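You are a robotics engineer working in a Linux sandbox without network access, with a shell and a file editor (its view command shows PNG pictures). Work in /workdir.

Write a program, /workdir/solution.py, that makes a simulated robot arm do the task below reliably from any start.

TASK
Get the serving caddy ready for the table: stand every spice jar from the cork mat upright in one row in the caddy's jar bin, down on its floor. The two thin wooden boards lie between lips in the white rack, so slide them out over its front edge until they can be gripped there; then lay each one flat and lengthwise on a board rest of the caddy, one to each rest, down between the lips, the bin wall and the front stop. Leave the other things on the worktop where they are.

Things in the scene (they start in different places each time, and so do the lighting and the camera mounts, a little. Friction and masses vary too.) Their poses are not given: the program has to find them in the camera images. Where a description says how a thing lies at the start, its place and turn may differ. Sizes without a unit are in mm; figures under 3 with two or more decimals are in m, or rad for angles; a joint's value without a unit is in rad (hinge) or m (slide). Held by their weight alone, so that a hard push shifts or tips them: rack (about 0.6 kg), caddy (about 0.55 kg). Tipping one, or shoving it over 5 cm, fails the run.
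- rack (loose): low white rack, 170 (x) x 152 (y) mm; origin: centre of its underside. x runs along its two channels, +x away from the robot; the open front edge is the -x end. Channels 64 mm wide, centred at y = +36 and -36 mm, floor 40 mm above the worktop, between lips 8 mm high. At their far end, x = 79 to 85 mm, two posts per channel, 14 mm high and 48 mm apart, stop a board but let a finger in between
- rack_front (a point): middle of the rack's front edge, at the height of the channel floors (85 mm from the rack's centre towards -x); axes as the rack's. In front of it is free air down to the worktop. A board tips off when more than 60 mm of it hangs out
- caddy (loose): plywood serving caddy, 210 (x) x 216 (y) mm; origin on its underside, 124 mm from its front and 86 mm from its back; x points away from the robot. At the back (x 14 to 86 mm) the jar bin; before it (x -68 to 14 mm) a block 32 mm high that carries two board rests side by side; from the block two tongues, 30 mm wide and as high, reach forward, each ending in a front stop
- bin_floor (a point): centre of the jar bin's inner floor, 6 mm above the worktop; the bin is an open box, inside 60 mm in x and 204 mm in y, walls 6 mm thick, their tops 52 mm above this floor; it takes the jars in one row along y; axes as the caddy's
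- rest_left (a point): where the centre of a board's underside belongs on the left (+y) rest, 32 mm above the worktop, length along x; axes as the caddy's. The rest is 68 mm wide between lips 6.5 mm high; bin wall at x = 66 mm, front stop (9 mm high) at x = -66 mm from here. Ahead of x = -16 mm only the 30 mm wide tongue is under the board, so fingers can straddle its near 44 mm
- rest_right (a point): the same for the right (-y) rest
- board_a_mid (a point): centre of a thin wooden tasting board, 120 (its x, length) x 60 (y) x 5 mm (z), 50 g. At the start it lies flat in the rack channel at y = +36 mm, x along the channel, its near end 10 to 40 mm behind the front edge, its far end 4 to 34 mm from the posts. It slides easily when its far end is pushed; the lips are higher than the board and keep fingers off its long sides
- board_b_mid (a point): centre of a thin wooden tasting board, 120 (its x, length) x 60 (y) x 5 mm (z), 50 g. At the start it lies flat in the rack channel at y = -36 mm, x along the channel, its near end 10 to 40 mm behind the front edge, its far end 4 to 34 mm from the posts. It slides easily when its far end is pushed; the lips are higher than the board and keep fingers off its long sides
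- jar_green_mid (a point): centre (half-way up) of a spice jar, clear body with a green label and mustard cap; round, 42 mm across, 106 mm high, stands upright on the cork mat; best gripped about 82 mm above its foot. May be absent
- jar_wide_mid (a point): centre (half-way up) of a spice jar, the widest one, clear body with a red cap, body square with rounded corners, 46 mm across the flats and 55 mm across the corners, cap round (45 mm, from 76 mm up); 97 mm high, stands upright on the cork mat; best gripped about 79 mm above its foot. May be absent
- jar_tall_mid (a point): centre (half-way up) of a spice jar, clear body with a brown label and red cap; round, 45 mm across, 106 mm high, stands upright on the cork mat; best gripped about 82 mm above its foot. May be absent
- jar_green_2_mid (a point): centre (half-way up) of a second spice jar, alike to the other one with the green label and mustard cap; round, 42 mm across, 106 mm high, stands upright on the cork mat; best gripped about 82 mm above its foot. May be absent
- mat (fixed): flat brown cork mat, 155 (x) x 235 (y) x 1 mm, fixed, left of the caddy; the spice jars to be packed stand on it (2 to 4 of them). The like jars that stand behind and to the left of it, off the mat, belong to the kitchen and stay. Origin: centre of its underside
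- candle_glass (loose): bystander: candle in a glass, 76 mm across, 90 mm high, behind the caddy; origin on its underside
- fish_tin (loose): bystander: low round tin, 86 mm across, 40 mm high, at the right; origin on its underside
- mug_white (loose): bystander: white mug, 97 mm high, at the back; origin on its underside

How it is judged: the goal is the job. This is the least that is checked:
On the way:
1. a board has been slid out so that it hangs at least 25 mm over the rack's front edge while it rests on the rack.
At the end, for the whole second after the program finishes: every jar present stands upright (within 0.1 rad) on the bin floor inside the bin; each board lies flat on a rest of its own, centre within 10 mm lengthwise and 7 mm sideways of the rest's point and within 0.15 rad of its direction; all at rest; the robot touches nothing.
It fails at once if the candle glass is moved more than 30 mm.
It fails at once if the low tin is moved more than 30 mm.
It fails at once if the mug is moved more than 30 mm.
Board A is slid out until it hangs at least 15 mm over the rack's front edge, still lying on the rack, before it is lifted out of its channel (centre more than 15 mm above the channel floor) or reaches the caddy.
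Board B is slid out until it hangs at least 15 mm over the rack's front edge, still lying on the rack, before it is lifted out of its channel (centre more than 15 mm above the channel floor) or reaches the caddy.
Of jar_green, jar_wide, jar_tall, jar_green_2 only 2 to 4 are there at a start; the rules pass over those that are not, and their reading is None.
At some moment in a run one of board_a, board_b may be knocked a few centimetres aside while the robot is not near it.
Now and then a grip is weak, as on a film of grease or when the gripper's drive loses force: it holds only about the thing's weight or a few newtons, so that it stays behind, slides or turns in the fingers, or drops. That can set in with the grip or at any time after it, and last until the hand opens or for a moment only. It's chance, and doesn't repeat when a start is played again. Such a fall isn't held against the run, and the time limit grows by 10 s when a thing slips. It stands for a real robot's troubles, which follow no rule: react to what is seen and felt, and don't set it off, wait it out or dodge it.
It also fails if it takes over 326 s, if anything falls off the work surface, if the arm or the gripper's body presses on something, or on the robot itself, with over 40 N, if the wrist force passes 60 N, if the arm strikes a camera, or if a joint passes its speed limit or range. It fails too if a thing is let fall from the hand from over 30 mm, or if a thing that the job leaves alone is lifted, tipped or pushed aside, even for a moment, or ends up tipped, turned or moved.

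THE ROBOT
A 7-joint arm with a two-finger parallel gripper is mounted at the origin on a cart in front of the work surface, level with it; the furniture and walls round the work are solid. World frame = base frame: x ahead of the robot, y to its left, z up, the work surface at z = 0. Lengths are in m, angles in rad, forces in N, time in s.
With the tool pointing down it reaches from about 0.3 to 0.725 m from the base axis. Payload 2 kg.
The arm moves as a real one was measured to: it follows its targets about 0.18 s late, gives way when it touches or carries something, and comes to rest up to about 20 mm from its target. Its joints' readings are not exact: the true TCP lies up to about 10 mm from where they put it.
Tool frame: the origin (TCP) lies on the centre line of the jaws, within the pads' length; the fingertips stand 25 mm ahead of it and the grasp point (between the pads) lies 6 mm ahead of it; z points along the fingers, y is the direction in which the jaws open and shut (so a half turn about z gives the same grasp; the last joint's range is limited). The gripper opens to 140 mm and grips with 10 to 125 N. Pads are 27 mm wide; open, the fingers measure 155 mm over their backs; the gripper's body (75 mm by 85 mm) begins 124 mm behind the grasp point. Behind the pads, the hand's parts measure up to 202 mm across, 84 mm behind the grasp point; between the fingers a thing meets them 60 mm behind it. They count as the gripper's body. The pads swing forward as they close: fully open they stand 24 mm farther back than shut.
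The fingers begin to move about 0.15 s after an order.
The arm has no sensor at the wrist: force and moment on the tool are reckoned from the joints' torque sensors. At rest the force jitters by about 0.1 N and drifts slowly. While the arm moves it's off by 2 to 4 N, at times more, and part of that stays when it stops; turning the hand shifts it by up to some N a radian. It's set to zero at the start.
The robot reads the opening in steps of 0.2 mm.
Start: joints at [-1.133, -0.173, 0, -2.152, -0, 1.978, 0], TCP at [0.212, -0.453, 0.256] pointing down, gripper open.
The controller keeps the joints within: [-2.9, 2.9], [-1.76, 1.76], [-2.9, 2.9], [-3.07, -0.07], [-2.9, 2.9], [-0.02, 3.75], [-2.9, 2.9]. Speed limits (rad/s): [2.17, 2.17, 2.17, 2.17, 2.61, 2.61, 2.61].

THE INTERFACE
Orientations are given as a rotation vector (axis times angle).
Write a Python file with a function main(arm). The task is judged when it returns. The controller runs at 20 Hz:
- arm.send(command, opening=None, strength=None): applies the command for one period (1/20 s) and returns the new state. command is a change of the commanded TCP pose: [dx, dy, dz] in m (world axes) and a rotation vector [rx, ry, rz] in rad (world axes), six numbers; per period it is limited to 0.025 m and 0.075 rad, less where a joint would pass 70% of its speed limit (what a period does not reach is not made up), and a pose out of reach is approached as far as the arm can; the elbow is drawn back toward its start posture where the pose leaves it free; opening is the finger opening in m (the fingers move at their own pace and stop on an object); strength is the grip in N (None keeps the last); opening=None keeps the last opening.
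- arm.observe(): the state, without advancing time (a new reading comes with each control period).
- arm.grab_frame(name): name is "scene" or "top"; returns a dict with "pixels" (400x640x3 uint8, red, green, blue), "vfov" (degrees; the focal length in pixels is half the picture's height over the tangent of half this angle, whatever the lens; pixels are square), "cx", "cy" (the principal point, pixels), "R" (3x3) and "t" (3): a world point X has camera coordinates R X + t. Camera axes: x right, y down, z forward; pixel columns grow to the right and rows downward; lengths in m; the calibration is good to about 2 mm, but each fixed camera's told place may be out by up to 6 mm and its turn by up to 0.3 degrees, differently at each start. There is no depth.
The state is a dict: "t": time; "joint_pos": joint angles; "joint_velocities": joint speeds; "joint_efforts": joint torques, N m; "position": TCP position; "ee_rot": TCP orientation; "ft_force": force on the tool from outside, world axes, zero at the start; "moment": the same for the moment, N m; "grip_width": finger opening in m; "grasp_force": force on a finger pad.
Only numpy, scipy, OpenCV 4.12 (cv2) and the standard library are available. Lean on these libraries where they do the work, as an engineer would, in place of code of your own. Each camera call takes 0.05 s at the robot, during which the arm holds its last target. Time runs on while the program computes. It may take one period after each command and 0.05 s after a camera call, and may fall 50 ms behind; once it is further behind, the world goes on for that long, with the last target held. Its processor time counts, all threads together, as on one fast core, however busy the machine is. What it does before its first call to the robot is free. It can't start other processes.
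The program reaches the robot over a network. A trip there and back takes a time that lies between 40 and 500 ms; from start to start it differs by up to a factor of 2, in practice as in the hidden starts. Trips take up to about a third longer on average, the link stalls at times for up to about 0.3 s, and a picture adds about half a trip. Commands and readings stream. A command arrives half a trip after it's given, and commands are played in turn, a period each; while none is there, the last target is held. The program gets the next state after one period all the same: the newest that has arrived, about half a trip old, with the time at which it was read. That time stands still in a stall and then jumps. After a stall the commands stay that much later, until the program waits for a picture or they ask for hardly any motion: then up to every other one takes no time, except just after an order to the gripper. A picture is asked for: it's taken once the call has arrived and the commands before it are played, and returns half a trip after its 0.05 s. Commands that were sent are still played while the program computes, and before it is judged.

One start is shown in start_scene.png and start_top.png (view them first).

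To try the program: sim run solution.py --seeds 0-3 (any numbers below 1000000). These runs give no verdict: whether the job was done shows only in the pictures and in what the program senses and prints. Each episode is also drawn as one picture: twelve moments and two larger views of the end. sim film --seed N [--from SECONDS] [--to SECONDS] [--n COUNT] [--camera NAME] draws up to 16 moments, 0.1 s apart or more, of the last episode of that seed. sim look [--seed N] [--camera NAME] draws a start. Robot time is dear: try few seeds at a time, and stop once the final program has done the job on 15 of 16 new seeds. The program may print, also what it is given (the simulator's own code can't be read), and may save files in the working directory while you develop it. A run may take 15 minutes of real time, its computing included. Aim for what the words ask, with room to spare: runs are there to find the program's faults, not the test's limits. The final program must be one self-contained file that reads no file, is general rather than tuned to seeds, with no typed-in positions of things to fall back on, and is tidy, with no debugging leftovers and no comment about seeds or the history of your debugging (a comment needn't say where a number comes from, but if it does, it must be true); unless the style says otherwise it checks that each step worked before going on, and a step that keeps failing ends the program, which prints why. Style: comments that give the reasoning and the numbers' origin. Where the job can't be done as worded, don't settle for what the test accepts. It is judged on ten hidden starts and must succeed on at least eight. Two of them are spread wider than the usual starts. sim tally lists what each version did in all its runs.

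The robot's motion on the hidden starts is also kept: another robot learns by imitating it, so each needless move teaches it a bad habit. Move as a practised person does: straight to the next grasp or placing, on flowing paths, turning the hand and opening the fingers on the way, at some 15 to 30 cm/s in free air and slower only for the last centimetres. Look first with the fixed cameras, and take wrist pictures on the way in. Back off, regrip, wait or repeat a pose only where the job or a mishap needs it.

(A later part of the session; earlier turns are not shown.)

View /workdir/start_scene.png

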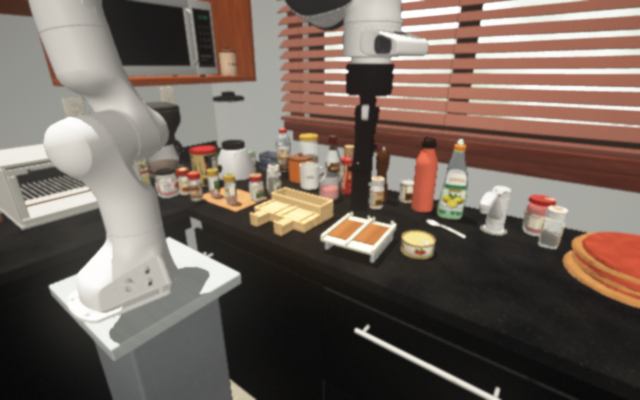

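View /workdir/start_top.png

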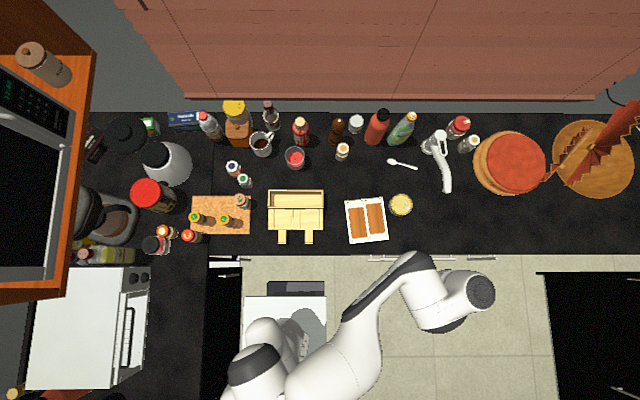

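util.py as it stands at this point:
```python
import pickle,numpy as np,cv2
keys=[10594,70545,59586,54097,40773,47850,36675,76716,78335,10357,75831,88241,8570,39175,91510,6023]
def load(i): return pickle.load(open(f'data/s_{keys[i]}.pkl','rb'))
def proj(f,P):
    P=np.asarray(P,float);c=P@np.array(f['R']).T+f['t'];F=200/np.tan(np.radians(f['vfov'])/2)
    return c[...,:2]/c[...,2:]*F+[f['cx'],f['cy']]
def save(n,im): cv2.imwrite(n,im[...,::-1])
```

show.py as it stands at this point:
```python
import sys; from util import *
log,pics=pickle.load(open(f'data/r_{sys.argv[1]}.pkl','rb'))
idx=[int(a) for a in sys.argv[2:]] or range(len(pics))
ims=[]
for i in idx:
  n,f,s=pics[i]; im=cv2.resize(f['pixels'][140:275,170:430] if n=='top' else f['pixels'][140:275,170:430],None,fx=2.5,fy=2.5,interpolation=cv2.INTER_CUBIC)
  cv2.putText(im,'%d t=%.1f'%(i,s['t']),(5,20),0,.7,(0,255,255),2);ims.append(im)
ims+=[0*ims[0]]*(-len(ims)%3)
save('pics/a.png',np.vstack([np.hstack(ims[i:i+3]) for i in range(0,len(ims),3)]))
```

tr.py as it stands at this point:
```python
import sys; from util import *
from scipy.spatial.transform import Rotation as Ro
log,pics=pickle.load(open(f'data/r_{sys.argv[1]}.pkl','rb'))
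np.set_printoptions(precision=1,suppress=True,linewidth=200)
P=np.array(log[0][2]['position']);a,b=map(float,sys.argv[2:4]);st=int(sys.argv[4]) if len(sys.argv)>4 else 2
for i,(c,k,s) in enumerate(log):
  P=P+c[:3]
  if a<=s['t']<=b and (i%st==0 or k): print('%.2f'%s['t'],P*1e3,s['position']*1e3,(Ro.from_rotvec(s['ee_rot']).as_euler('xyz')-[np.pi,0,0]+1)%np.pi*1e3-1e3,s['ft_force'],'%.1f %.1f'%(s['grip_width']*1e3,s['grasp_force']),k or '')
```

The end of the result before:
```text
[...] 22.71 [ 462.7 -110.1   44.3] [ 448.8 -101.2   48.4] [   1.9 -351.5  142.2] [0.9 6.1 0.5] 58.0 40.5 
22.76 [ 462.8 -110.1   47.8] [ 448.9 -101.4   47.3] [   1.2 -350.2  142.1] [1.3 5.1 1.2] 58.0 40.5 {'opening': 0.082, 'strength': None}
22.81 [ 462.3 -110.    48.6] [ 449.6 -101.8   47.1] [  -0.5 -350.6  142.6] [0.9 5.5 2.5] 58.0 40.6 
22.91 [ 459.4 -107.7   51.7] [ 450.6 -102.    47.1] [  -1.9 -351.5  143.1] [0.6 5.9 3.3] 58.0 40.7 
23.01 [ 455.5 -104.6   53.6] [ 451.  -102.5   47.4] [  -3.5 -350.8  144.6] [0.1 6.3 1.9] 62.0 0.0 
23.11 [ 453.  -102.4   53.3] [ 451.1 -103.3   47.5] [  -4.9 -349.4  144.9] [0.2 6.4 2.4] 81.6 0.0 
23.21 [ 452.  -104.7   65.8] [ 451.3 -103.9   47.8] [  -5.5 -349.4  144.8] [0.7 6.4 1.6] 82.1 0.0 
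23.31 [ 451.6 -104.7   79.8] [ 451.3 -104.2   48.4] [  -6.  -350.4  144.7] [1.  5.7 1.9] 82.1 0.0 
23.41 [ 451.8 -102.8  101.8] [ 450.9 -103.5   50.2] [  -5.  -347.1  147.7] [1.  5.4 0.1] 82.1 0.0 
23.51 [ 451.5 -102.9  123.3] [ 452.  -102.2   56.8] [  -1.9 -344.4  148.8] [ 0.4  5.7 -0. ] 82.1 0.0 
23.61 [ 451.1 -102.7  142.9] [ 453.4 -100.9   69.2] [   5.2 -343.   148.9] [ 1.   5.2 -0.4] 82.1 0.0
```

```bash
cd /workdir; cat > z3.py <<'E'
from util import *
exec(open('vis.py').read()+open('mot.py').read())
R=[]
for i in range(16):
  v=View(load(i)[1][0]['top'],np.zeros((0,4)));B=brightness(v.rgb)
  MAT=[(-.0775,.0775,-.1175,.1175,.001,.001)];p,q=fit_outline(v,B,MAT,Pose(.46,.255,0),(.02,.012,.006,.004))
  P,N=outline(v,MAT,p);g,ok=find_edges(v,B,p.world(P),p.turn(N),.006,.3)
  m=[np.median(g[ok&(N@d>.9)])*1e3 for d in([1,0,0],[-1,0,0],[0,1,0],[0,-1,0])]
  o=[p.x*1e3,p.y*1e3,p.yaw*1e3,m[0]+m[1],m[2]+m[3]]
  for bx,col in((CADDY,plywood),(RACK,rack_colour)):
    p,q=find_fixture(v,bx,col);P,N=outline(v,bx,p);g,ok=find_edges(v,B,p.world(P),p.turn(N),.004,.3)
    m=[np.median(g[ok&(N@d>.9)])*1e3 for d in([1,0,0],[-1,0,0],[0,1,0],[0,-1,0])];o+=[m[0]+m[1],m[2]+m[3]]
  R.append(o)
np.set_printoptions(precision=1,suppress=True);print(np.array(R));print(np.nanmean(R,0),np.nanstd(R,0))
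# straightness of the lower edge of the blinds and of the worktop's front edge
for i in range(3):
  im=load(i)[1][0]['top']['pixels'].astype(float)[...,0]
  for nm,us,r0,r1,sg in(('front',[u for u in range(250,640,3)],240,268,1),('blind',range(200,630,3),85,108,-1)):
    us=np.array(us);e=np.array([np.argmax(sg*np.diff(im[r0:r1,u-1:u+2].mean(1)))+r0 for u in us]);f=least_squares(lambda c:np.polyval(c,(us-319)/339)-e,[0,0,np.median(e)],loss='cauchy',f_scale=.6);print(nm,f.x.round(2).tolist(),(abs(f.fun)<1).mean())
E
python3 z3.py
```

```text
[[475.5 265.6  -3.2   0.3   1.8  -2.    2.4   0.8   1.3]
 [466.  271.8  -2.7   1.6   2.3  -1.5   1.8   1.3   1. ]
 [475.9 267.3  -1.9   1.4   3.3  -0.8   1.4   1.1   1.7]
 [469.4 259.8  -2.4   1.    1.9   0.    2.4   0.9   0.9]
 [466.  264.4  -7.1   0.4   1.8  -2.4  -0.1   0.    2.1]
 [470.5 263.8  -1.3   1.7   2.5  -3.    0.3   0.4   1.8]
 [469.8 263.4   7.3   0.6   1.7  -1.2   1.9   1.8   1.8]
 [471.3 265.7   5.2   1.2   2.7  -1.    2.1   1.1   1.3]
 [470.4 263.6  -1.6   2.3   3.1  -1.    2.2   0.9   1.2]
 [478.  268.3  -8.3   1.7   1.1  -2.8   0.8   0.7   1.9]
 [471.  267.4  -2.5   1.2   2.9  -1.    1.7   0.5   0.6]
 [461.6 263.3  -0.2   0.3   0.2  -2.    1.3   0.7   1.7]
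 [472.5 268.3  -2.7   2.1   3.6  -1.1   1.7   0.7   1.9]
 [475.3 267.5  -2.2   1.1   2.3  -0.6   1.8   1.9   2.2]
 [466.3 271.3   6.1   2.    2.4  -1.7   1.8   1.7   1.3]
 [468.8 268.4   0.4   2.1   3.2  -1.5   1.4   1.1   2.4]]
[470.5 266.3  -1.1   1.3   2.3  -1.5   1.6   1.    1.6] [4.2 3.1 4.1 0.6 0.9 0.8 0.7 0.5 0.5]
front [0.0, 2.39, 259.64] 1.0
blind [-0.43, 2.62, 101.32] 0.9652777777777778
front [-0.3, -6.26, 252.97] 0.9923076923076923
blind [1.47, -5.14, 94.02] 0.6180555555555556
front [0.12, -9.69, 254.32] 0.9692307692307692
blind [0.43, -9.82, 98.54] 0.9097222222222222
```

```bash
cd /workdir; sim run dev.py --seeds 4-9 > o1.txt; grep -E "^seed|MISHAP|peaks|touch|hover|overhang|^    (wide|tall|green|board)|KEY|gripped|down|Error" o1.txt | cut -c1-150
```

```text
seed 4: ran (51.31 s, 0.19 s of it while the program computed)
  peaks (forces smoothed over 0.04 s; joint_speed as a share of its limit): {'wrist_N': 10.06, 'joint_speed': 0.6}
    [3.7] touch [-16.0, 8.0, -4.8] 0.7188 0.07 [6.5, -0.1, 11.1, 3.6, 18.5] [1.3, 0.5, 6.8]
    [6.6] overhang 0.053 [0.9, -1.3, -9.7, 6.7, 7.3]
    [8.8] gripped 0.058 40.7277 [0.2, -0.6, 0.0, 0.5, 0.9]
    [11.4] hover [2.2, -0.6, -1.1, -3.8, -3.1] miss [2.9, -3.9, 0.0] 0.0233 0.9155
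    [12.7] down False [-0.5, -1.4, 5.3, -0.5, 1.6]
    [16.4] touch [-15.1, 8.1, -5.0] 0.691 0.057 [6.1, -3.6, 17.7, 2.7, 26.4] [-0.7, -0.3, 7.9]
    [18.6] overhang 0.045 [2.1, -2.0, 2.8, -3.5, 10.8]
    [20.0] gripped 0.0582 40.1603 [-0.0, -0.8, -0.9, -0.8, -1.3]
    [22.2] hover [-0.5, 0.5, -1.2, 0.3, -1.6] miss [1.1, -6.4, 0.0] -0.0072 0.9143
    [23.5] down False [-1.8, -0.8, -0.2, -0.6, -2.0]
    [27.8] gripped 0.043 39.5638 [2.0, 0.6, -0.2, 4.7, 6.5]
    [31.1] down True [-0.1, -0.3, 1.3, 1.3, 1.3] y -0.0607
    [34.9] gripped 0.0397 39.5657 [0.7, 0.6, -0.1, 0.2, 0.7]
    [38.5] down False [-0.6, -0.2, 4.1, 0.4, -0.1] y 0.0015
    [43.6] gripped 0.0399 39.3621 [0.9, 0.9, -3.1, 2.8, 1.7]
    [47.2] down False [-0.2, 0.1, 0.7, 1.6, 0.5] y 0.0622
    tall [-0.2, -57.1, 0.0]
    green [2.5, 7.6, 0.0]
    green [0.8, 68.0, 0.0]
    board [4.0, 0.2, 0.0] 0.0199 0.7778
    board [3.2, 2.4, 0.0] -0.007 0.7778
    KEY 40773
seed 5: ran (53.41 s, 0.19 s of it while the program computed)
  peaks (forces smoothed over 0.04 s; joint_speed as a share of its limit): {'wrist_N': 10.98, 'joint_speed': 0.58}
    [3.7] touch [-10.0, 8.0, -4.3] 0.7655 0.05 [9.1, -3.4, 19.6, 3.1, 35.0] [-5.8, -0.5, 8.4]
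    [6.3] overhang 0.047 [6.2, -9.6, -7.9, -16.3, 10.5]
    [8.7] gripped 0.0582 40.1582 [0.8, -1.8, -0.7, 1.0, -1.0]
    [11.5] hover [3.2, 0.5, -0.4, -6.1, 0.2] miss [-1.9, -6.4, 0.0] 0.0019 1.0
    [12.2] down True [3.9, -1.1, 21.3, 1.9, 18.3]
    [15.9] touch [-8.9, 9.6, -4.8] 0.8131 0.05 [4.7, -2.4, 9.0, 1.1, 20.6] [-6.2, 1.9, 6.5]
    [18.6] overhang 0.046 [-2.4, -1.7, -7.6, -11.2, 8.5]
    [20.9] gripped 0.058 40.1857 [1.1, 1.8, 0.8, -0.7, 4.1]
    [23.7] hover [1.5, -2.1, -0.8, 1.7, -1.2] miss [-1.5, -3.9, 0.0] -0.008 0.9375
    [25.0] down False [-1.1, -1.4, 1.1, -1.5, -1.1]
    [29.6] gripped 0.043 39.4956 [2.2, 0.9, -1.3, 6.2, 8.4]
    [33.2] down False [0.8, -0.2, 1.6, 2.7, 2.0] y -0.0607
    [37.3] gripped 0.0397 39.6193 [0.5, 0.3, -0.7, -3.1, 2.0]
    [41.1] down False [1.0, 0.3, 0.8, 0.4, 1.9] y 0.0015
    [45.5] gripped 0.0397 39.4221 [2.3, 2.4, -0.5, -0.7, 4.0]
    [49.0] down True [-1.2, -0.2, -0.4, 0.7, -1.5] y 0.0622
    tall [1.8, -56.2, 0.0]
    green [3.9, 8.7, 0.0]
    green [3.0, 67.1, 0.0]
    board [10.8, 2.2, 0.0] 0.0218 0.9537
    board [2.7, -3.9, 0.0] -0.0114 0.8056
    KEY 47850
seed 6: ran (13.97 s, 0.2 s of it while the program computed)
  peaks (forces smoothed over 0.04 s; joint_speed as a share of its limit): {'wrist_N': 9.88, 'joint_speed': 0.51}
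    [3.5] touch [-7.0, 5.0, -4.2] 0.5001 0.047 [7.5, -4.1, 17.3, -0.8, 30.0] [-4.5, 0.2, 8.3]
    [6.4] overhang 0.103 [7.8, -5.6, -3.7, -13.4, 11.0]
    [9.3] gripped 0.008 0.0 [0.7, -0.5, -0.8, 1.1, 0.8]
    [9.3] MISHAP the board is not between the fingers
    wide [-137.7, 319.1, 0.0]
    tall [-159.4, 194.8, 0.0]
    green [-57.9, 190.2, 0.0]
    board [8.2, -1.7, 0.0] 0.0017 0.1481
    board [8.7, 1.3, 0.0] 0.0168 0.1296
    KEY 36675
seed 7: ran (44.51 s, 0.18 s of it while the program computed)
  peaks (forces smoothed over 0.04 s; joint_speed as a share of its limit): {'wrist_N': 14.28, 'joint_speed': 0.58}
    [3.5] touch [-5.0, 8.0, -4.8] 0.8216 0.07 [7.0, -1.8, 15.5, 5.5, 22.2] [-5.2, 4.2, 9.5]
    [6.2] overhang 0.047 [-1.2, 1.3, 3.2, -2.4, 6.6]
    [7.8] gripped 0.058 40.2362 [1.3, -1.5, 0.2, 0.8, 1.8]
    [10.5] hover [0.6, 0.7, -1.1, 1.9, -1.6] miss [1.4, -5.4, 0.0] 0.0137 1.0
    [11.7] down False [-2.4, 1.2, 1.2, 2.0, -2.5]
    [16.5] touch [-2.6, 8.6, -4.9] 0.8273 0.055 [8.1, -6.3, 22.1, -3.9, 31.5] [-5.8, 5.8, 12.7]
    [19.1] overhang 0.045 [-3.6, 1.6, 1.9, -13.8, 4.5]
    [20.5] gripped 0.0582 40.1079 [0.0, -0.8, -1.8, 0.8, -0.0]
    [23.0] hover [0.1, 0.2, -1.7, -5.3, -1.0] miss [1.6, -2.6, 0.0] 0.0035 0.9429
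    [24.2] down False [-0.7, 1.0, 0.8, -1.4, 0.6]
    [28.9] gripped 0.0397 39.6709 [1.4, 0.8, -0.1, 1.4, 0.4]
    [32.5] down False [0.9, 0.4, 1.7, 1.5, 0.5] y -0.042
    [36.6] gripped 0.043 39.9072 [0.4, 0.1, -0.5, -1.4, 0.7]
    [40.2] down True [-0.3, 0.2, 1.8, 0.4, 0.9] y 0.0405
    tall [1.5, 45.9, 0.0]
    green [-0.9, -37.2, 0.0]
    board [-7.7, -2.9, 0.0] -0.03 0.9722
    board [-2.2, -2.9, 0.0] -0.0194 0.9815
    KEY 76716
seed 8: ran (44.99 s, 0.2 s of it while the program computed)
  peaks (forces smoothed over 0.04 s; joint_speed as a share of its limit): {'wrist_N': 11.03, 'joint_speed': 0.55}
    [3.7] touch [-8.0, 6.0, -4.8] 0.6981 0.048 [5.9, -3.6, 15.5, 3.4, 20.3] [0.8, 3.2, 10.0]
    [6.4] overhang 0.047 [-1.0, -2.2, 0.3, -0.3, 6.5]
    [8.3] gripped 0.0582 40.1703 [1.5, -2.4, -1.0, 2.5, 0.1]
    [11.2] hover [0.4, 1.2, -1.6, -1.9, -1.0] miss [-0.8, -7.2, 0.0] 0.0113 0.9833
    [12.3] down True [0.9, -2.1, 8.1, -1.1, 7.6]
    [16.4] touch [-8.8, 4.8, -5.5] 0.7277 0.054 [5.0, -0.8, 15.9, 6.7, 15.6] [-0.4, 2.7, 8.2]
    [19.1] overhang 0.046 [0.1, -0.1, 4.6, -4.6, 9.5]
    [20.7] gripped 0.0584 39.5487 [1.3, -2.1, -0.5, 3.2, 3.5]
    [22.9] hover [-6.1, -3.0, -0.4, 2.2, -12.1] miss [1.5, -6.0, 0.0] -0.0537 0.8806
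    [24.5] down False [0.1, 0.8, 1.0, -1.0, 1.4]
    [29.2] gripped 0.0397 39.4754 [2.0, 0.9, -1.5, 4.5, 3.0]
    [32.6] down True [-0.2, 0.1, 1.4, 1.5, 1.2] y -0.041
    [36.9] gripped 0.0397 39.4726 [-0.1, 0.8, -1.6, -0.7, -1.0]
    [40.7] down True [-0.5, 0.4, 1.7, 0.6, 0.8] y 0.041
    green [1.7, 48.4, 0.0]
    green [1.7, -37.3, 0.0]
    board [5.5, -2.0, 0.0] -0.0175 0.8611
    board [4.4, 4.0, 0.0] 0.0021 0.8056
    KEY 78335
seed 9: ran (13.76 s, 0.14 s of it while the program computed)
  peaks (forces smoothed over 0.04 s; joint_speed as a share of its limit): {'wrist_N': 12.97, 'joint_speed': 0.51}
    [3.8] touch [-2.0, 8.0, -3.9] 0.6916 0.049 [8.7, -2.6, 19.2, -4.3, 34.8] [-4.8, 4.1, 10.2]
    [6.8] overhang 0.068 [7.4, -3.7, -11.3, -14.4, 11.5]
    [9.3] gripped 0.0087 15.6809 [1.2, -2.2, 1.0, -0.7, 4.2]
    [9.3] MISHAP the board is not between the fingers
    tall [14.0, 186.3, 0.0]
    green [-48.3, 157.5, 0.0]
    board [0.0, 0.0, 0.0] 0.0 0.0
    board [0.0, 0.0, 0.0] 0.0 0.0
    KEY 10357
seed 4 drawn, picture: /workdir/pics/film_32_4.png
seed 5 drawn, picture: /workdir/pics/film_32_5.png
seed 6 drawn, picture: /workdir/pics/film_32_6.png
seed 7 drawn, picture: /workdir/pics/film_32_7.png
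seed 8 drawn, picture: /workdir/pics/film_32_8.png
seed 9 drawn, picture: /workdir/pics/film_32_9.png
```

```bash
cd /workdir; grep -A22 "seed 6: ran" o1.txt | cut -c1-200; python3 show.py 36675 0 1 2; cp pics/a.png pics/b.png; python3 show.py 10357 0 1 2;cp pics/a.png pics/c.png; python3 show.py 47850 2 3 4 ; cp pics/a.png pics/d.png; python3 show.py 78335 2 3 4; python3 -c "
import cv2,numpy as np;cv2.imwrite('pics/a.png',np.vstack([cv2.imread(f'pics/{c}.png') for c in 'bcda']))"; python3 tr.py 36675 3.4 8.8; python3 tr.py 47850 10.5 13
```

View /workdir/pics/a.png

```text
seed 6: ran (13.97 s, 0.2 s of it while the program computed)
  peaks (forces smoothed over 0.04 s; joint_speed as a share of its limit): {'wrist_N': 9.88, 'joint_speed': 0.51}
  printed:
    [0.2] [0.493, -0.051, -0.07, 0.0] [0.439, -0.307, -0.047, 0.0] 0.9909 0.9832 {1: np.float64(0.06400000000000013), -1: np.float64(0.06800000000000013)} [('wide', array([0.428, 0.275])), ('tall', ar
    [2.6] above board [-4.8, 5.2, -6.2, 2.9, -10.5] lean 0.4354
    [3.5] touch [-7.0, 5.0, -4.2] 0.5001 0.047 [7.5, -4.1, 17.3, -0.8, 30.0] [-4.5, 0.2, 8.3]
       refit caddy 0.9901 [-0.0, 0.9] -0.0007
       refit rack 0.8936 [0.9, -0.7] -0.004
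    [4.8] dragged 0.057 0.0497 [34.0, -5.3, 10.8, 4.9, 21.9] [-1.6, 1.1, 3.7]
    [6.4] overhang 0.103 [7.8, -5.6, -3.7, -13.4, 11.0]
       refit caddy 0.9878 [0.1, 0.1] 0.0008
       refit rack 0.8601 [1.6, 0.1] 0.0001
    [8.7] at grasp [-2.1, 1.4, 0.3, 0.7, -2.4] lean 0.25
    [9.3] gripped 0.008 0.0 [0.7, -0.5, -0.8, 1.1, 0.8]
    [9.3] MISHAP the board is not between the fingers
       refit caddy 0.9878 [-0.0, 0.0] 0.0003
       refit rack 0.8659 [0.3, 0.0] -0.0029
    wide [-137.7, 319.1, 0.0]
    tall [-159.4, 194.8, 0.0]
    green [-57.9, 190.2, 0.0]
    board [8.2, -1.7, 0.0] 0.0017 0.1481
    board [8.7, 1.3, 0.0] 0.0168 0.1296
    KEY 36675
3.60 [ 452.  -276.2   75.5] [ 464.7 -276.4   77.6] [  -2.9 -468.4 -338.1] [-4.8  0.3  8.5] -0.0 4.8 
3.70 [ 440.9 -272.5   70.7] [ 466.1 -276.4   77.7] [  -5.1 -470.9 -336.1] [-5.5  0.5  8. ] -0.0 4.8 
3.80 [ 434.4 -270.2   70.3] [ 466.5 -276.4   77.7] [  -5.6 -471.4 -335. ] [-6.   0.5  7.2] -0.0 4.4 
3.90 [ 424.4 -269.4   70.2] [ 466.5 -276.6   77.8] [  -6.8 -471.2 -333.1] [-3.6  0.7  5.2] -0.0 3.6 
4.00 [ 414.4 -268.9   70.2] [ 465.6 -276.5   77.9] [ -10.2 -469.5 -327.9] [-1.   0.8  3. ] -0.0 2.5 
4.10 [ 404.8 -268.7   70.2] [ 462.  -276.4   77.8] [  -9.8 -467.8 -330.5] [0.4 1.2 4.3] -0.0 2.6 
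4.20 [ 401.5 -269.5   70.2] [ 455.  -276.1   77.8] [  -9.8 -464.7 -332.3] [1.2 1.2 4.5] -0.0 2.8 
4.30 [ 397.4 -267.9   70.2] [ 445.4 -275.6   77.7] [  -9.4 -462.1 -333.2] [-0.2  1.1  4.8] -0.0 2.8 
4.40 [ 394.4 -267.1   70.2] [ 436.3 -275.1   77.6] [  -8.5 -459.5 -333.5] [-0.5  1.5  3. ] -0.0 2.3 
4.50 [ 391.1 -266.8   70.2] [ 429.1 -274.8   77.6] [  -7.5 -458.  -334.2] [0.1 0.5 3.4] -0.0 2.5 
4.60 [ 387.7 -266.6   70.2] [ 423.  -274.5   77.5] [  -7.4 -457.6 -334.2] [-1.8  0.4  4.7] -0.0 2.4 
4.70 [ 384.4 -266.4   70.2] [ 418.3 -274.2   77.5] [  -7.5 -457.4 -333.9] [-1.2  0.9  3.4] -0.0 2.4 
4.80 [ 381.  -266.2   70.2] [ 414.5 -274.    77.4] [  -7.1 -457.4 -333.9] [-1.6  1.1  3.7] -0.0 2.4 
4.90 [ 400.8 -263.4   93.3] [ 411.2 -273.8   77.4] [  -6.9 -457.5 -333.7] [-1.6  1.9  3.6] -0.0 2.4 
5.00 [ 402.2 -271.5   94.2] [ 407.9 -273.7   77.4] [  -7.  -457.7 -333.4] [-1.9  0.9  4.1] -0.0 2.4 
5.05 [ 405.7 -271.8   90.1] [ 406.6 -273.5   77.5] [  -6.5 -457.6 -333.7] [-3.  1.  2.] -0.0 1.6 {'opening': 0.095, 'strength': None}
5.10 [ 398.3 -271.3   98.5] [ 406.4 -273.4   77.8] [  -7.6 -456.5 -330.1] [-3.5  0.1 -0.7] -0.0 0.3 
5.20 [ 390.9 -272.2   99. ] [ 408.6 -274.4   79.4] [  -8.6 -445.7 -323.2] [-1.6 -0.4 -0.2] 0.0 0.0 
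5.30 [ 383.7 -271.9   99.7] [ 408.2 -276.9   80.2] [  -8.  -439.2 -322.2] [-3.7 -0.4 -0.6] 0.9 0.0 
5.40 [ 375.4 -270.2  100.5] [ 406.1 -277.7   80.1] [  -6.6 -425.4 -305.9] [-2.9  0.9 -0.6] 24.5 0.0 
5.50 [ 366.1 -269.8  101.2] [ 401.5 -279.    80.9] [  -3.2 -406.7 -282.5] [-2.9 -0.5  0.3] 49.5 0.0 
5.60 [ 356.7 -269.4  101.8] [ 394.9 -280.2   82.4] [  -0.5 -386.5 -254.2] [-1.9 -0.4 -0.4] 74.5 0.0 
5.70 [ 347.3 -269.   102.5] [ 387.4 -280.3   84.1] [   1.3 -366.2 -222.6] [-2.8 -0.1 -0.8] 94.6 0.0 
5.80 [ 337.9 -268.6  102.9] [ 379.  -279.5   85.5] [   2.3 -345.1 -190. ] [-3.7 -0.8 -0.7] 95.0 0.0 
5.90 [ 334.7 -271.5   92.9] [ 370.2 -278.3   86.5] [   3.2 -323.  -159.1] [-2.8 -0.2 -1.2] 95.0 0.0 
6.00 [ 335.3 -274.1   85.3] [ 361.1 -277.1   87.4] [   4.2 -300.5 -130.3] [-4.1 -0.2 -1.6] 95.0 0.0 
6.10 [ 334.4 -273.7   83.9] [ 352.3 -276.6   87.7] [   3.4 -279.8 -101.8] [-4.4 -0.6  1.1] 95.0 0.0 
6.46 [ 329.  -269.9   89.3] [ 338.4 -275.6   77. ] [   2.4 -256.8  -56.3] [-4.4 -1.7 -0.8] 95.0 0.0 
6.56 [ 327.1 -267.    92.4] [ 337.4 -275.4   75.5] [   2.8 -254.5  -54.4] [-4.9 -0.9 -1.1] 95.0 0.0 
6.66 [ 326.5 -266.3   93.6] [ 337.4 -275.4   75.5] [   2.8 -254.4  -54.3] [-4.6 -0.7 -1.2] 95.0 0.0 
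6.76 [ 325.8 -265.6   94.8] [ 337.3 -275.5   75.7] [   0.5 -253.1  -50.1] [-4.  -0.7 -1.4] 95.0 0.0 
6.86 [ 325.1 -264.9   95.9] [ 337.2 -275.4   76.9] [  -1.7 -251.8  -47. ] [-3.8 -0.2 -1.2] 95.0 0.0 
6.96 [ 315.4 -264.8   95.4] [ 337.1 -274.7   78.3] [  -2.3 -251.4  -45.2] [-3.5 -0.3 -0.9] 95.0 0.0 
7.06 [ 311.3 -266.1   95.7] [ 336.8 -273.9   79.8] [  -2.5 -251.4  -44. ] [-4.7 -0.3 -0.5] 95.0 0.0 
7.16 [ 303.1 -265.6   94.7] [ 335.9 -273.1   81.1] [  -2.6 -251.3  -43.3] [-3.4 -0.7  0. ] 95.0 0.0 
7.26 [ 295.5 -265.7   93.5] [ 330.8 -272.8   81. ] [  -2.1 -249.3  -46.7] [-3.  -0.3 -0.2] 95.0 0.0 
7.36 [ 288.1 -266.9   92. ] [ 324.  -273.2   80.6] [  -2.  -247.7  -47.8] [-3.6 -1.   0.3] 95.0 0.0 
7.46 [ 280.9 -268.3   90.4] [ 316.6 -273.7   80. ] [  -2.4 -247.2  -47.9] [-4.  -0.8 -0.4] 95.0 0.0 
7.56 [ 273.5 -269.    88.9] [ 308.6 -273.7   79. ] [  -2.6 -246.9  -48.2] [-2.6 -1.  -0.3] 95.0 0.0 
7.66 [ 268.6 -267.7   83. ] [ 300.4 -273.3   77.7] [  -2.4 -246.5  -48.3] [-3.1 -0.4  0.4] 95.0 0.0 
7.76 [ 274.8 -265.    73.9] [ 292.5 -272.7   76.4] [  -2.  -246.5  -48.3] [-3.4 -0.5 -0.9] 95.0 0.0 
7.86 [ 271.9 -264.    65.2] [ 284.8 -271.9   75.1] [  -1.4 -246.8  -48.5] [-3.9  0.3 -0.1] 95.0 0.0 
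7.96 [ 271.7 -263.8   66.4] [ 278.7 -271.9   72. ] [  -4.  -249.3  -48.2] [-4.6 -0.8  0.6] 95.0 0.0 
8.06 [ 270.3 -263.    64.1] [ 275.6 -269.7   67.1] [  -1.9 -251.6  -48.5] [-4.8 -0.8 -0.3] 95.0 0.0 
8.16 [ 269.4 -263.5   63.9] [ 273.9 -267.1   61.9] [   1.  -251.6  -47.2] [-5.1 -1.  -0.8] 95.0 0.0 
8.26 [ 271.2 -265.7   62.1] [ 273.1 -265.8   58.8] [   1.8 -248.4  -46.1] [-3.2 -0.6 -1.2] 95.0 0.0 
8.36 [ 274.3 -267.4   62.6] [ 272.5 -265.6   56.9] [   0.6 -245.9  -45.4] [-3.9  0.  -0.5] 95.0 0.0 
8.46 [ 275.4 -268.5   62.5] [ 271.9 -266.    55.8] [  -0.5 -244.3  -46. ] [-4.4 -0.3 -0.4] 95.0 0.0 
8.56 [ 275.9 -268.8   62.2] [ 271.9 -266.5   54.6] [  -1.9 -244.   -47.1] [-3.9 -0.1  0.3] 95.0 0.0 
8.66 [ 276.2 -269.1   62. ] [ 273.1 -266.6   53.8] [  -1.1 -247.6  -46.8] [-4.4  0.6 -0.2] 95.0 0.0 
8.71 [ 276.3 -269.2   62. ] [ 273.8 -266.8   53.6] [  -0.7 -249.   -46.5] [-4.1  0.3  0.2] 95.0 0.0 {'opening': 0.0, 'strength': 40}
8.76 [ 276.3 -269.2   62. ] [ 274.4 -267.    53.5] [  -0.5 -249.9  -46.2] [-3.9  0.1  0.1] 95.0 0.0 
10.53 [484.4  40.6 100.3] [467.    8.5  97. ] [ -19.7 -357.2 -164.7] [-3.2 -1.3 -1.7] 58.2 40.2 
10.62 [484.2  44.3  95.5] [472.6  20.1  93.8] [ -24.3 -356.2 -171.8] [-2.4 -0.6 -1. ] 58.2 40.2 
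10.72 [484.4  47.   93.7] [475.3  26.3  87.6] [ -25.3 -355.8 -177.3] [-1.2 -2.6 -1.6] 58.2 40.2 
10.82 [486.8  48.3  94. ] [475.2  30.8  82.4] [ -17.5 -349.3 -183.7] [-2.3 -0.6 -0.3] 58.2 40.2 
10.93 [491.2  47.6  94.4] [475.3  35.   78.9] [  -9.  -342.1 -187.4] [-2.8 -2.2 -1.6] 58.2 40.2 
11.03 [492.6  45.8  94.3] [477.2  38.3  78. ] [  -2.4 -339.  -189.2] [-2.2 -2.1 -1.4] 58.2 40.2 
11.12 [492.8  48.2  94.5] [479.5  39.8  78.2] [   1.2 -339.1 -190.6] [-2.3 -1.9 -2.7] 58.2 40.2 
11.51 [494.6  53.9  87.9] [485.6  39.3  77.9] [   9.4 -348.9 -195.5] [-2.6 -1.9 -2. ] 58.2 40.2 
11.60 [494.1  51.2  88.9] [485.4  40.8  77.6] [  11.2 -348.2 -195.2] [-2.2 -1.  -1.9] 58.2 40.2 
11.70 [493.2  51.6  83.9] [485.4  41.7  77.6] [  11.4 -348.5 -194.3] [-2.6 -1.8 -1.2] 58.2 40.2 
11.80 [490.1  50.7  78.1] [486.1  43.   76.6] [   6.2 -352.3 -191.5] [-4.1 -1.9 -1.8] 58.2 40.2 
11.90 [488.6  51.2  72.9] [486.   43.9  74.5] [   3.2 -352.8 -190. ] [-3.2 -1.9 -1.5] 58.2 40.2 
12.00 [488.   52.   75.1] [485.9  44.1  71.3] [  -1.8 -354.  -187.8] [-2.1 -1.5 -0.3] 58.2 40.2 
12.10 [488.  52.  66.] [486.5  43.9  67.9] [  -5.4 -358.4 -186.6] [-3.4 -1.6  1.6] 58.2 40.4 
12.20 [489.4  53.3  63.5] [488.2  43.2  66. ] [  -5.9 -367.3 -187.5] [-4.5 -0.2  3.1] 58.2 40.5 
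12.25 [487.9  52.8  83.4] [488.8  42.9  65.6] [  -3.1 -369.  -189.7] [-4.  -1.8  3.9] 58.2 40.5 {'opening': 0.082, 'strength': None}
12.30 [485.7  51.4  79.3] [489.1  42.8  65.3] [  -3.4 -370.5 -189.1] [-5.3 -1.7  3.9] 58.2 40.5 
12.40 [483.3  49.2  80.2] [489.2  43.   65. ] [  -2.8 -372.  -190.9] [-4.8 -2.8  3.9] 58.2 40.5 
12.50 [482.1  48.   81.4] [489.3  43.   65.1] [  -3.7 -373.1 -191.8] [-4.9 -1.6  3.2] 58.2 40.5 
12.60 [480.4  46.1  82.8] [488.3  42.8  64. ] [  -3.2 -368.5 -193.5] [-2.9 -2.4  0.4] 78.5 0.0 
12.70 [479.4  45.8  95.7] [485.8  42.2  61.8] [  -2.6 -358.9 -197.2] [-2.5 -2.3 -1. ] 82.1 0.0 
12.80 [479.2  46.2 106. ] [484.4  41.6  61.2] [  -3.1 -353.7 -199.2] [-3.1 -1.8  0.2] 82.1 0.0 
12.91 [479.1  46.5 116.9] [482.9  41.   61.2] [  -3.7 -347.3 -198.9] [-2.3 -1.3 -1.5] 82.1 0.0 
13.00 [479.   45.3 131.1] [481.4  40.   63.2] [  -1.8 -337.4 -199.1] [-2.4 -2.3 -2.3] 82.1 0.0
```

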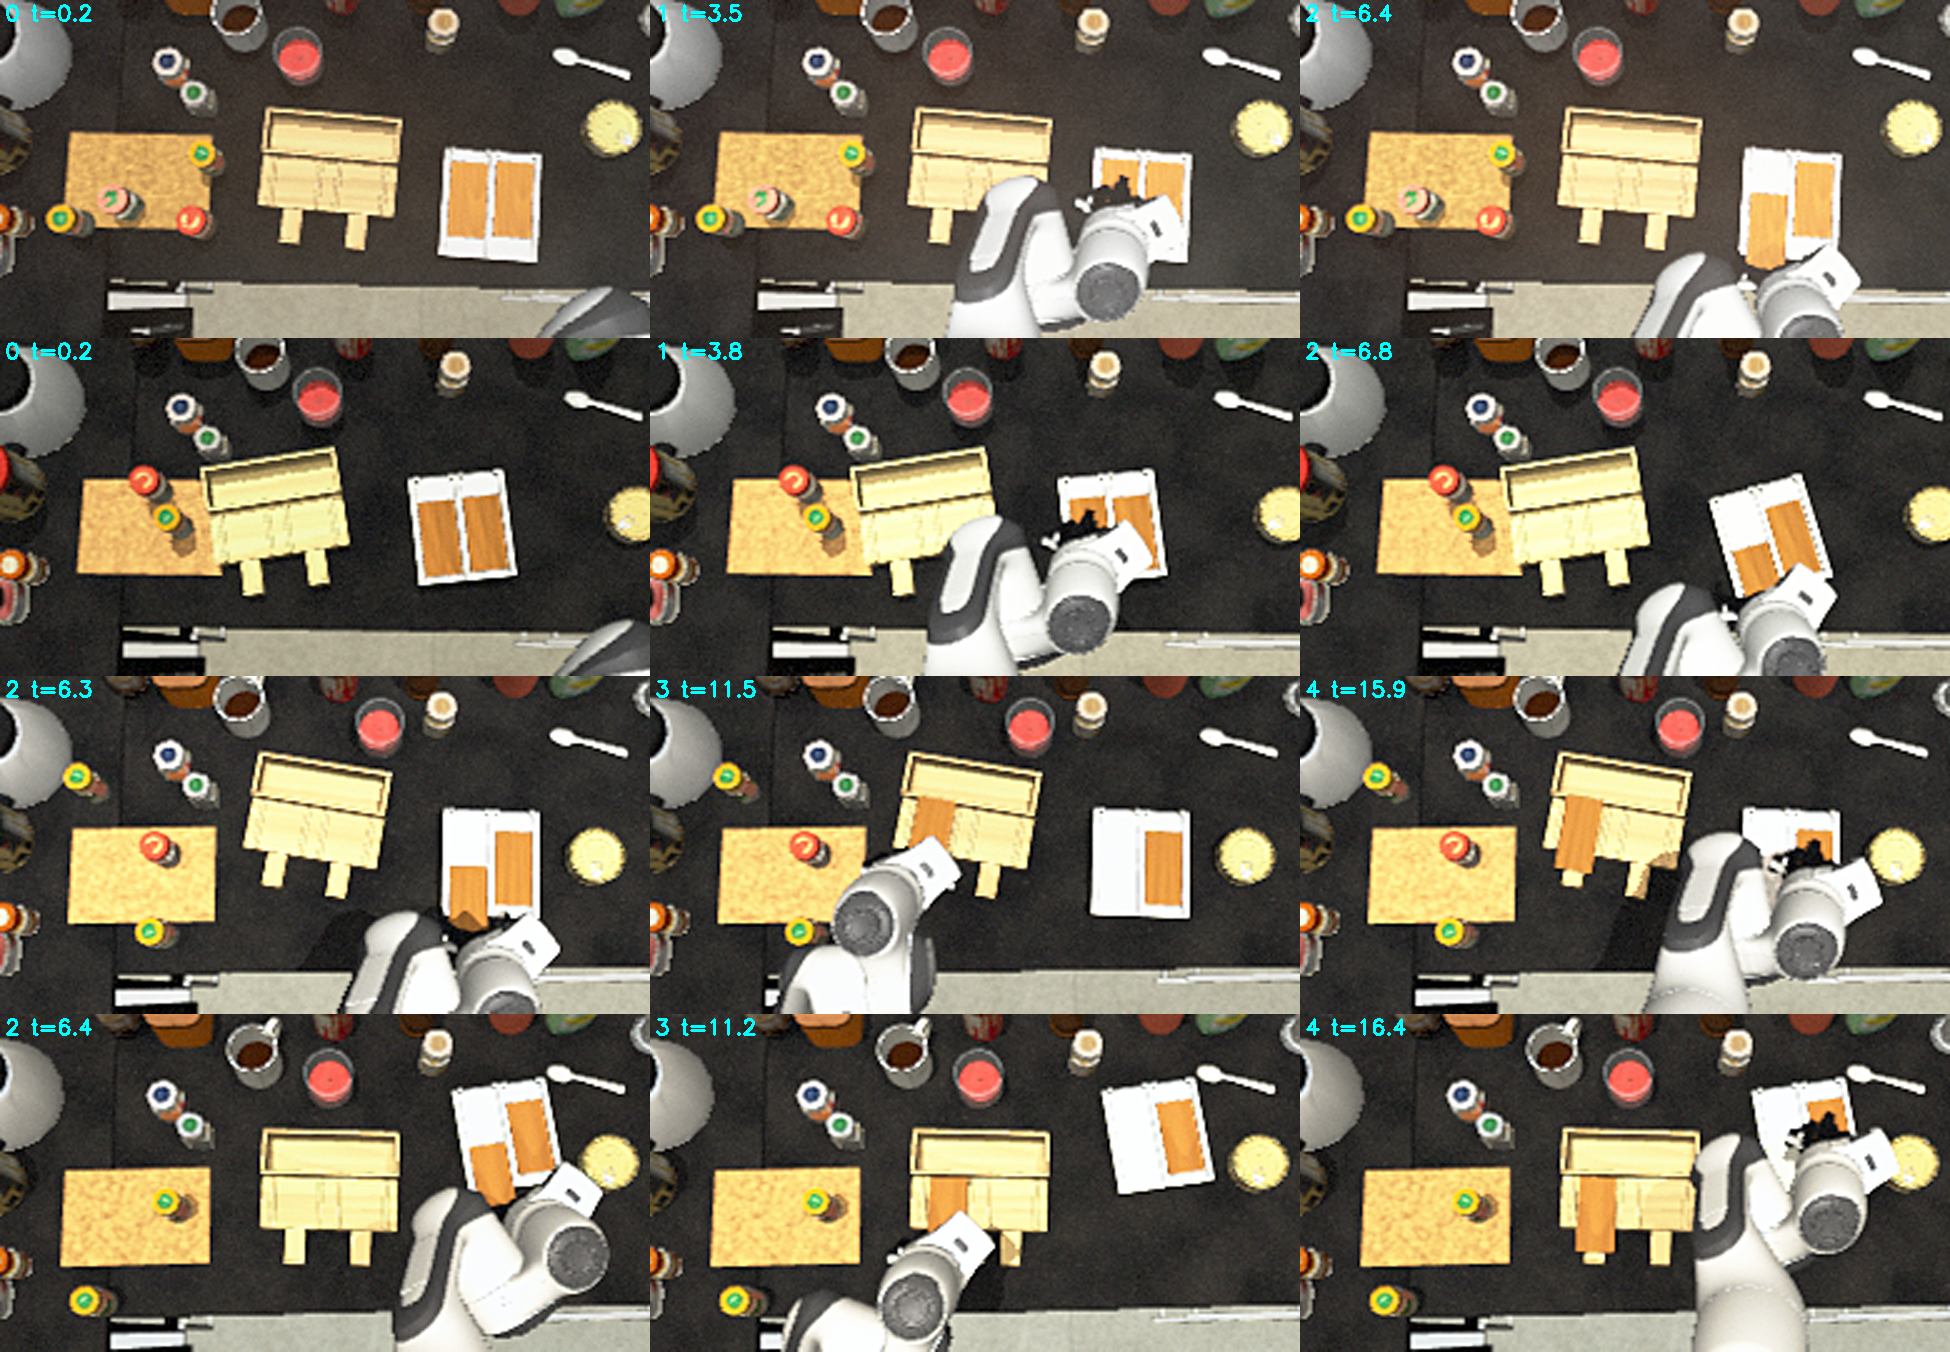

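```bash
cd /workdir; python3 tr.py 10357 2.6 6 2; python3 - <<'E'
s=open('fit.py').read()
a=s.index("runs=[]");b=s.index("MASS=")
s=s[:a]+'''runs=[]
for key in (70545,59586,54097,40773,47850,76716,78335):
  l=pickle.load(open(f'data/r_{key}.pkl','rb'))[0];P=np.array(l[0][2]['position']);R=Ro.from_rotvec(l[0][2]['ee_rot']);o=[]
  for c,k,s in l[:800]:
    P=P+c[:3];R=Ro.from_rotvec(c[3:])*R;o.append((P,R.as_rotvec(),s,s['position'][2]>(.1 if s['grip_width']<.05 else .062)))
  runs.append(o)
'''+s[b:s.index("x0=np.r_")]+'''
ALL=D
x0=np.r_[1.9,2.2,1.9,1.7,2.3,1.9,.85,744,37,42,4.2,1.5,.01,2,0,.006,2.9,2.8,[0]*7,4]
for D in [[d] for d in ALL]+[ALL]:
  X=np.r_[x0,[4]*(len(D)-1)];free=np.array([0,1,2,3,4,5,6,11,13]+list(range(18,len(X)))+([8,9,10,14,15,16,17] if len(D)>1 else []))
  def f(y):z=X.copy();z[free]=y;return res(z)
  s=least_squares(f,X[free],loss='soft_l1',x_scale=np.abs(X[free])+.1,max_nfev=25);X[free]=s.x
  print(X.round(2),res(X,1).std(0).round(1),flush=True)
'''
open('fit2.py','w').write(s)
E
OMP_NUM_THREADS=1 python3 fit2.py
```

```text
2.62 [ 474.1 -204.7   87.8] [ 460.9 -194.7   92.5] [  12.6 -428.3 -209.2] [-0.5  2.7 -0.3] 0.0 0.0 
2.73 [ 475.1 -205.6   87.6] [ 461.5 -193.9   86.7] [   5.3 -424.9 -204. ] [-1.   2.8  0.5] 0.0 0.0 
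2.83 [ 475.7 -206.8   88.1] [ 462.2 -195.3   83.8] [  -0.2 -422.6 -202.4] [-1.5  2.3 -0.8] 0.0 0.0 
2.92 [ 476.4 -208.    83.5] [ 464.8 -196.8   83.8] [  -2.9 -424.1 -200.9] [-0.9  3.5 -0.2] 0.0 0.0 
3.02 [ 476.8 -208.3   79.9] [ 467.9 -198.1   84.8] [  -4.6 -427.  -199.7] [-0.8  2.8 -0.2] 0.0 0.0 
3.12 [ 476.8 -208.5   75.4] [ 469.7 -199.5   85.4] [  -5.2 -429.2 -200.8] [-0.1  3.1 -0.3] 0.0 0.0 
3.23 [ 476.5 -208.7   70.9] [ 470.1 -201.2   84.4] [  -5.1 -431.1 -201.4] [-0.3  3.3 -1. ] 0.0 0.0 
3.33 [ 476.2 -208.7   66.4] [ 470.3 -202.1   82.6] [  -2.2 -433.9 -205.2] [-1.7  2.1 -1.8] 0.0 0.0 
3.42 [ 475.7 -208.7   61.8] [ 470.2 -202.1   79.6] [   1.1 -436.9 -207.6] [-0.9  1.4 -0.3] 0.0 0.0 
3.52 [ 475.3 -208.7   57.3] [ 471.6 -202.6   77.7] [   0.7 -444.2 -208.5] [-0.4  2.1  3.7] -0.0 1.5 
3.92 [ 456.4 -207.2   60.6] [ 477.3 -203.    77.3] [   6.8 -472.1 -207.9] [-4.6  3.7 10.9] -0.0 6.0 
4.02 [ 450.3 -206.8   69.9] [ 477.6 -203.    77.3] [   6.6 -472.9 -207. ] [-4.5  4.8 11.1] -0.0 6.0 
4.12 [ 440.4 -206.9   69.7] [ 477.8 -203.    77.4] [   5.2 -472.8 -204.1] [-1.7  3.7  6.7] -0.0 4.1 
4.22 [ 430.6 -207.    69.5] [ 477.8 -203.1   77.4] [   3.4 -472.1 -200.9] [-3.1  5.5  8.2] -0.0 4.8 
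4.32 [ 420.7 -207.3   69.4] [ 477.5 -203.1   77.5] [   2.1 -471.3 -198.6] [1.3 4.6 6. ] -0.0 3.3 
4.42 [ 416.8 -207.5   69.3] [ 475.1 -203.5   77.4] [   2.8 -470.6 -201.1] [1.  6.4 7.3] -0.0 3.8 
4.52 [ 409.5 -206.4   69.3] [ 469.1 -204.4   77.4] [   1.6 -468.9 -200.8] [2.  5.1 7.7] -0.0 3.8 
4.62 [ 407.  -204.6   69.2] [ 460.1 -206.3   77.3] [  -0.2 -467.4 -200.6] [1.3 3.7 7.1] -0.0 3.6 
4.72 [ 403.7 -204.9   69.2] [ 452.1 -207.6   77.2] [  -1.2 -466.1 -200.9] [2.1 2.9 6.8] -0.0 3.5 
4.82 [ 400.4 -205.2   69.2] [ 445.4 -208.2   77.1] [  -1.5 -465.8 -200.5] [0.4 3.5 6.1] 0.0 3.4 
4.92 [ 396.9 -205.9   69.2] [ 439.9 -208.8   77.1] [  -1.8 -466.1 -200.1] [0.8 2.9 7.7] 0.0 3.3 
5.02 [ 393.3 -206.8   69.2] [ 435.6 -209.4   77.1] [  -2.1 -466.3 -199.9] [0.3 2.4 7.3] 0.0 3.3 
5.12 [ 389.6 -207.8   69.2] [ 432.1 -209.8   77.1] [  -2.3 -466.5 -199.7] [0.9 3.2 6.4] 0.0 3.4 
5.22 [ 385.9 -208.8   69.2] [ 428.8 -210.2   77. ] [  -2.5 -466.7 -199.4] [0.6 3.7 6.6] -0.0 3.4 
5.32 [ 402.6 -212.2   76. ] [ 425.5 -210.7   77. ] [  -2.7 -466.8 -199.3] [1.1 3.2 6.5] -0.0 3.5 
5.42 [ 420.6 -209.1   98.3] [ 422.  -211.1   77. ] [  -2.8 -466.7 -199.3] [1.9 4.  6.5] -0.0 3.5 
5.52 [ 419.6 -209.2   88.9] [ 418.7 -211.5   77.1] [  -2.6 -466.8 -200.1] [-0.5  2.3  3.9] -0.0 2.5 {'opening': 0.095, 'strength': None}
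5.62 [ 409.5 -210.6   97.6] [ 419.1 -211.7   77.5] [  -4.4 -460.2 -192.5] [-3.9  3.6  1.3] -0.0 0.8 
5.72 [ 404.7 -211.3   98.2] [ 420.7 -213.5   78.4] [  -5.7 -448.6 -190.2] [ 1.4  1.6 -0.3] 0.0 0.0 
5.82 [ 396.7 -212.3   99.1] [ 419.1 -215.4   77.5] [  -6.8 -441.  -181.5] [-0.9  1.7  0.4] 12.0 1.0 
5.92 [ 388.6 -213.4   99.9] [ 416.9 -218.    77. ] [ -10.5 -425.6 -156.8] [-0.6  2.1 -0.8] 37.0 0.2 
[  2.33   2.26   3.41   1.21   2.66   1.86   0.88 744.    37.    42.     4.2    1.96   0.01   3.94   0.     0.01   2.9    2.8   -0.8    0.82  -0.23   0.31  -1.37   1.04  -0.01   4.24] [2.5 2.5 1.9 2.1 1.7 1.2]
[  2.67   2.2    2.33   1.32   2.77   1.85   0.93 744.    37.    42.     4.2    2.14   0.01   2.94   0.     0.01   2.9    2.8   -6.47   0.13  -0.04   4.46  -1.61   0.82  -0.19   4.19] [4.1 4.7 2.2 2.3 1.6 1.5]
[  1.47   2.23   1.84   1.11   2.24   1.88   0.81 744.    37.    42.     4.2    1.88   0.01  12.83   0.     0.01   2.9    2.8    1.99   0.2    0.46   0.41  -1.12  -2.12   0.9    4.18] [3.7 2.4 3.3 1.9 2.  1.5]
[  1.67   2.68   2.47   2.31   2.63   1.96   0.86 744.    37.    42.     4.2    1.93   0.01  13.87   0.     0.01   2.9    2.8   -0.01  -0.95   0.1    5.35  -1.65  -3.19   0.54   4.19] [ 5.3 10.6  7.   2.8  2.7  1.5]
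[  2.25   1.99   2.58   2.97   2.68   2.29   0.95 744.    37.    42.     4.2    1.79   0.01  44.09   0.     0.01   2.9    2.8    1.83   8.34   4.54  -4.66  -2.18  -8.05   0.73   4.84] [9.2 2.9 9.6 3.9 4.1 2.2]
[  3.25   2.04   3.08   1.97   2.66   2.02   0.9  744.    37.    42.     4.2    2.09   0.01   6.82   0.     0.01   2.9    2.8   -5.03   0.96   0.     2.96  -1.29   0.66  -0.18   4.35] [ 4.4 11.1  4.3  1.9  2.9  6.3]
[  1.83   2.25   2.77   1.58   2.56   1.92   0.88 744.    37.    42.     4.2    2.19   0.01  12.12   0.     0.01   2.9    2.8   -1.84   1.7    0.59   1.82  -1.27  -1.55   0.3    4.65] [3.7 2.6 3.  1.7 1.9 1.3]
[  1.36   2.1    1.44   1.53   2.25   1.71   0.96 744.    47.83  53.02   4.84   2.04   0.01   7.13   0.26   0.01   2.07   1.94  -0.92  -0.6   -0.18   2.7   -1.27  -0.06   0.23   4.3    4.24   4.1
   4.2    5.07   4.37   4.66] [4.6 8.3 9.9 2.6 2.9 3. ]
```

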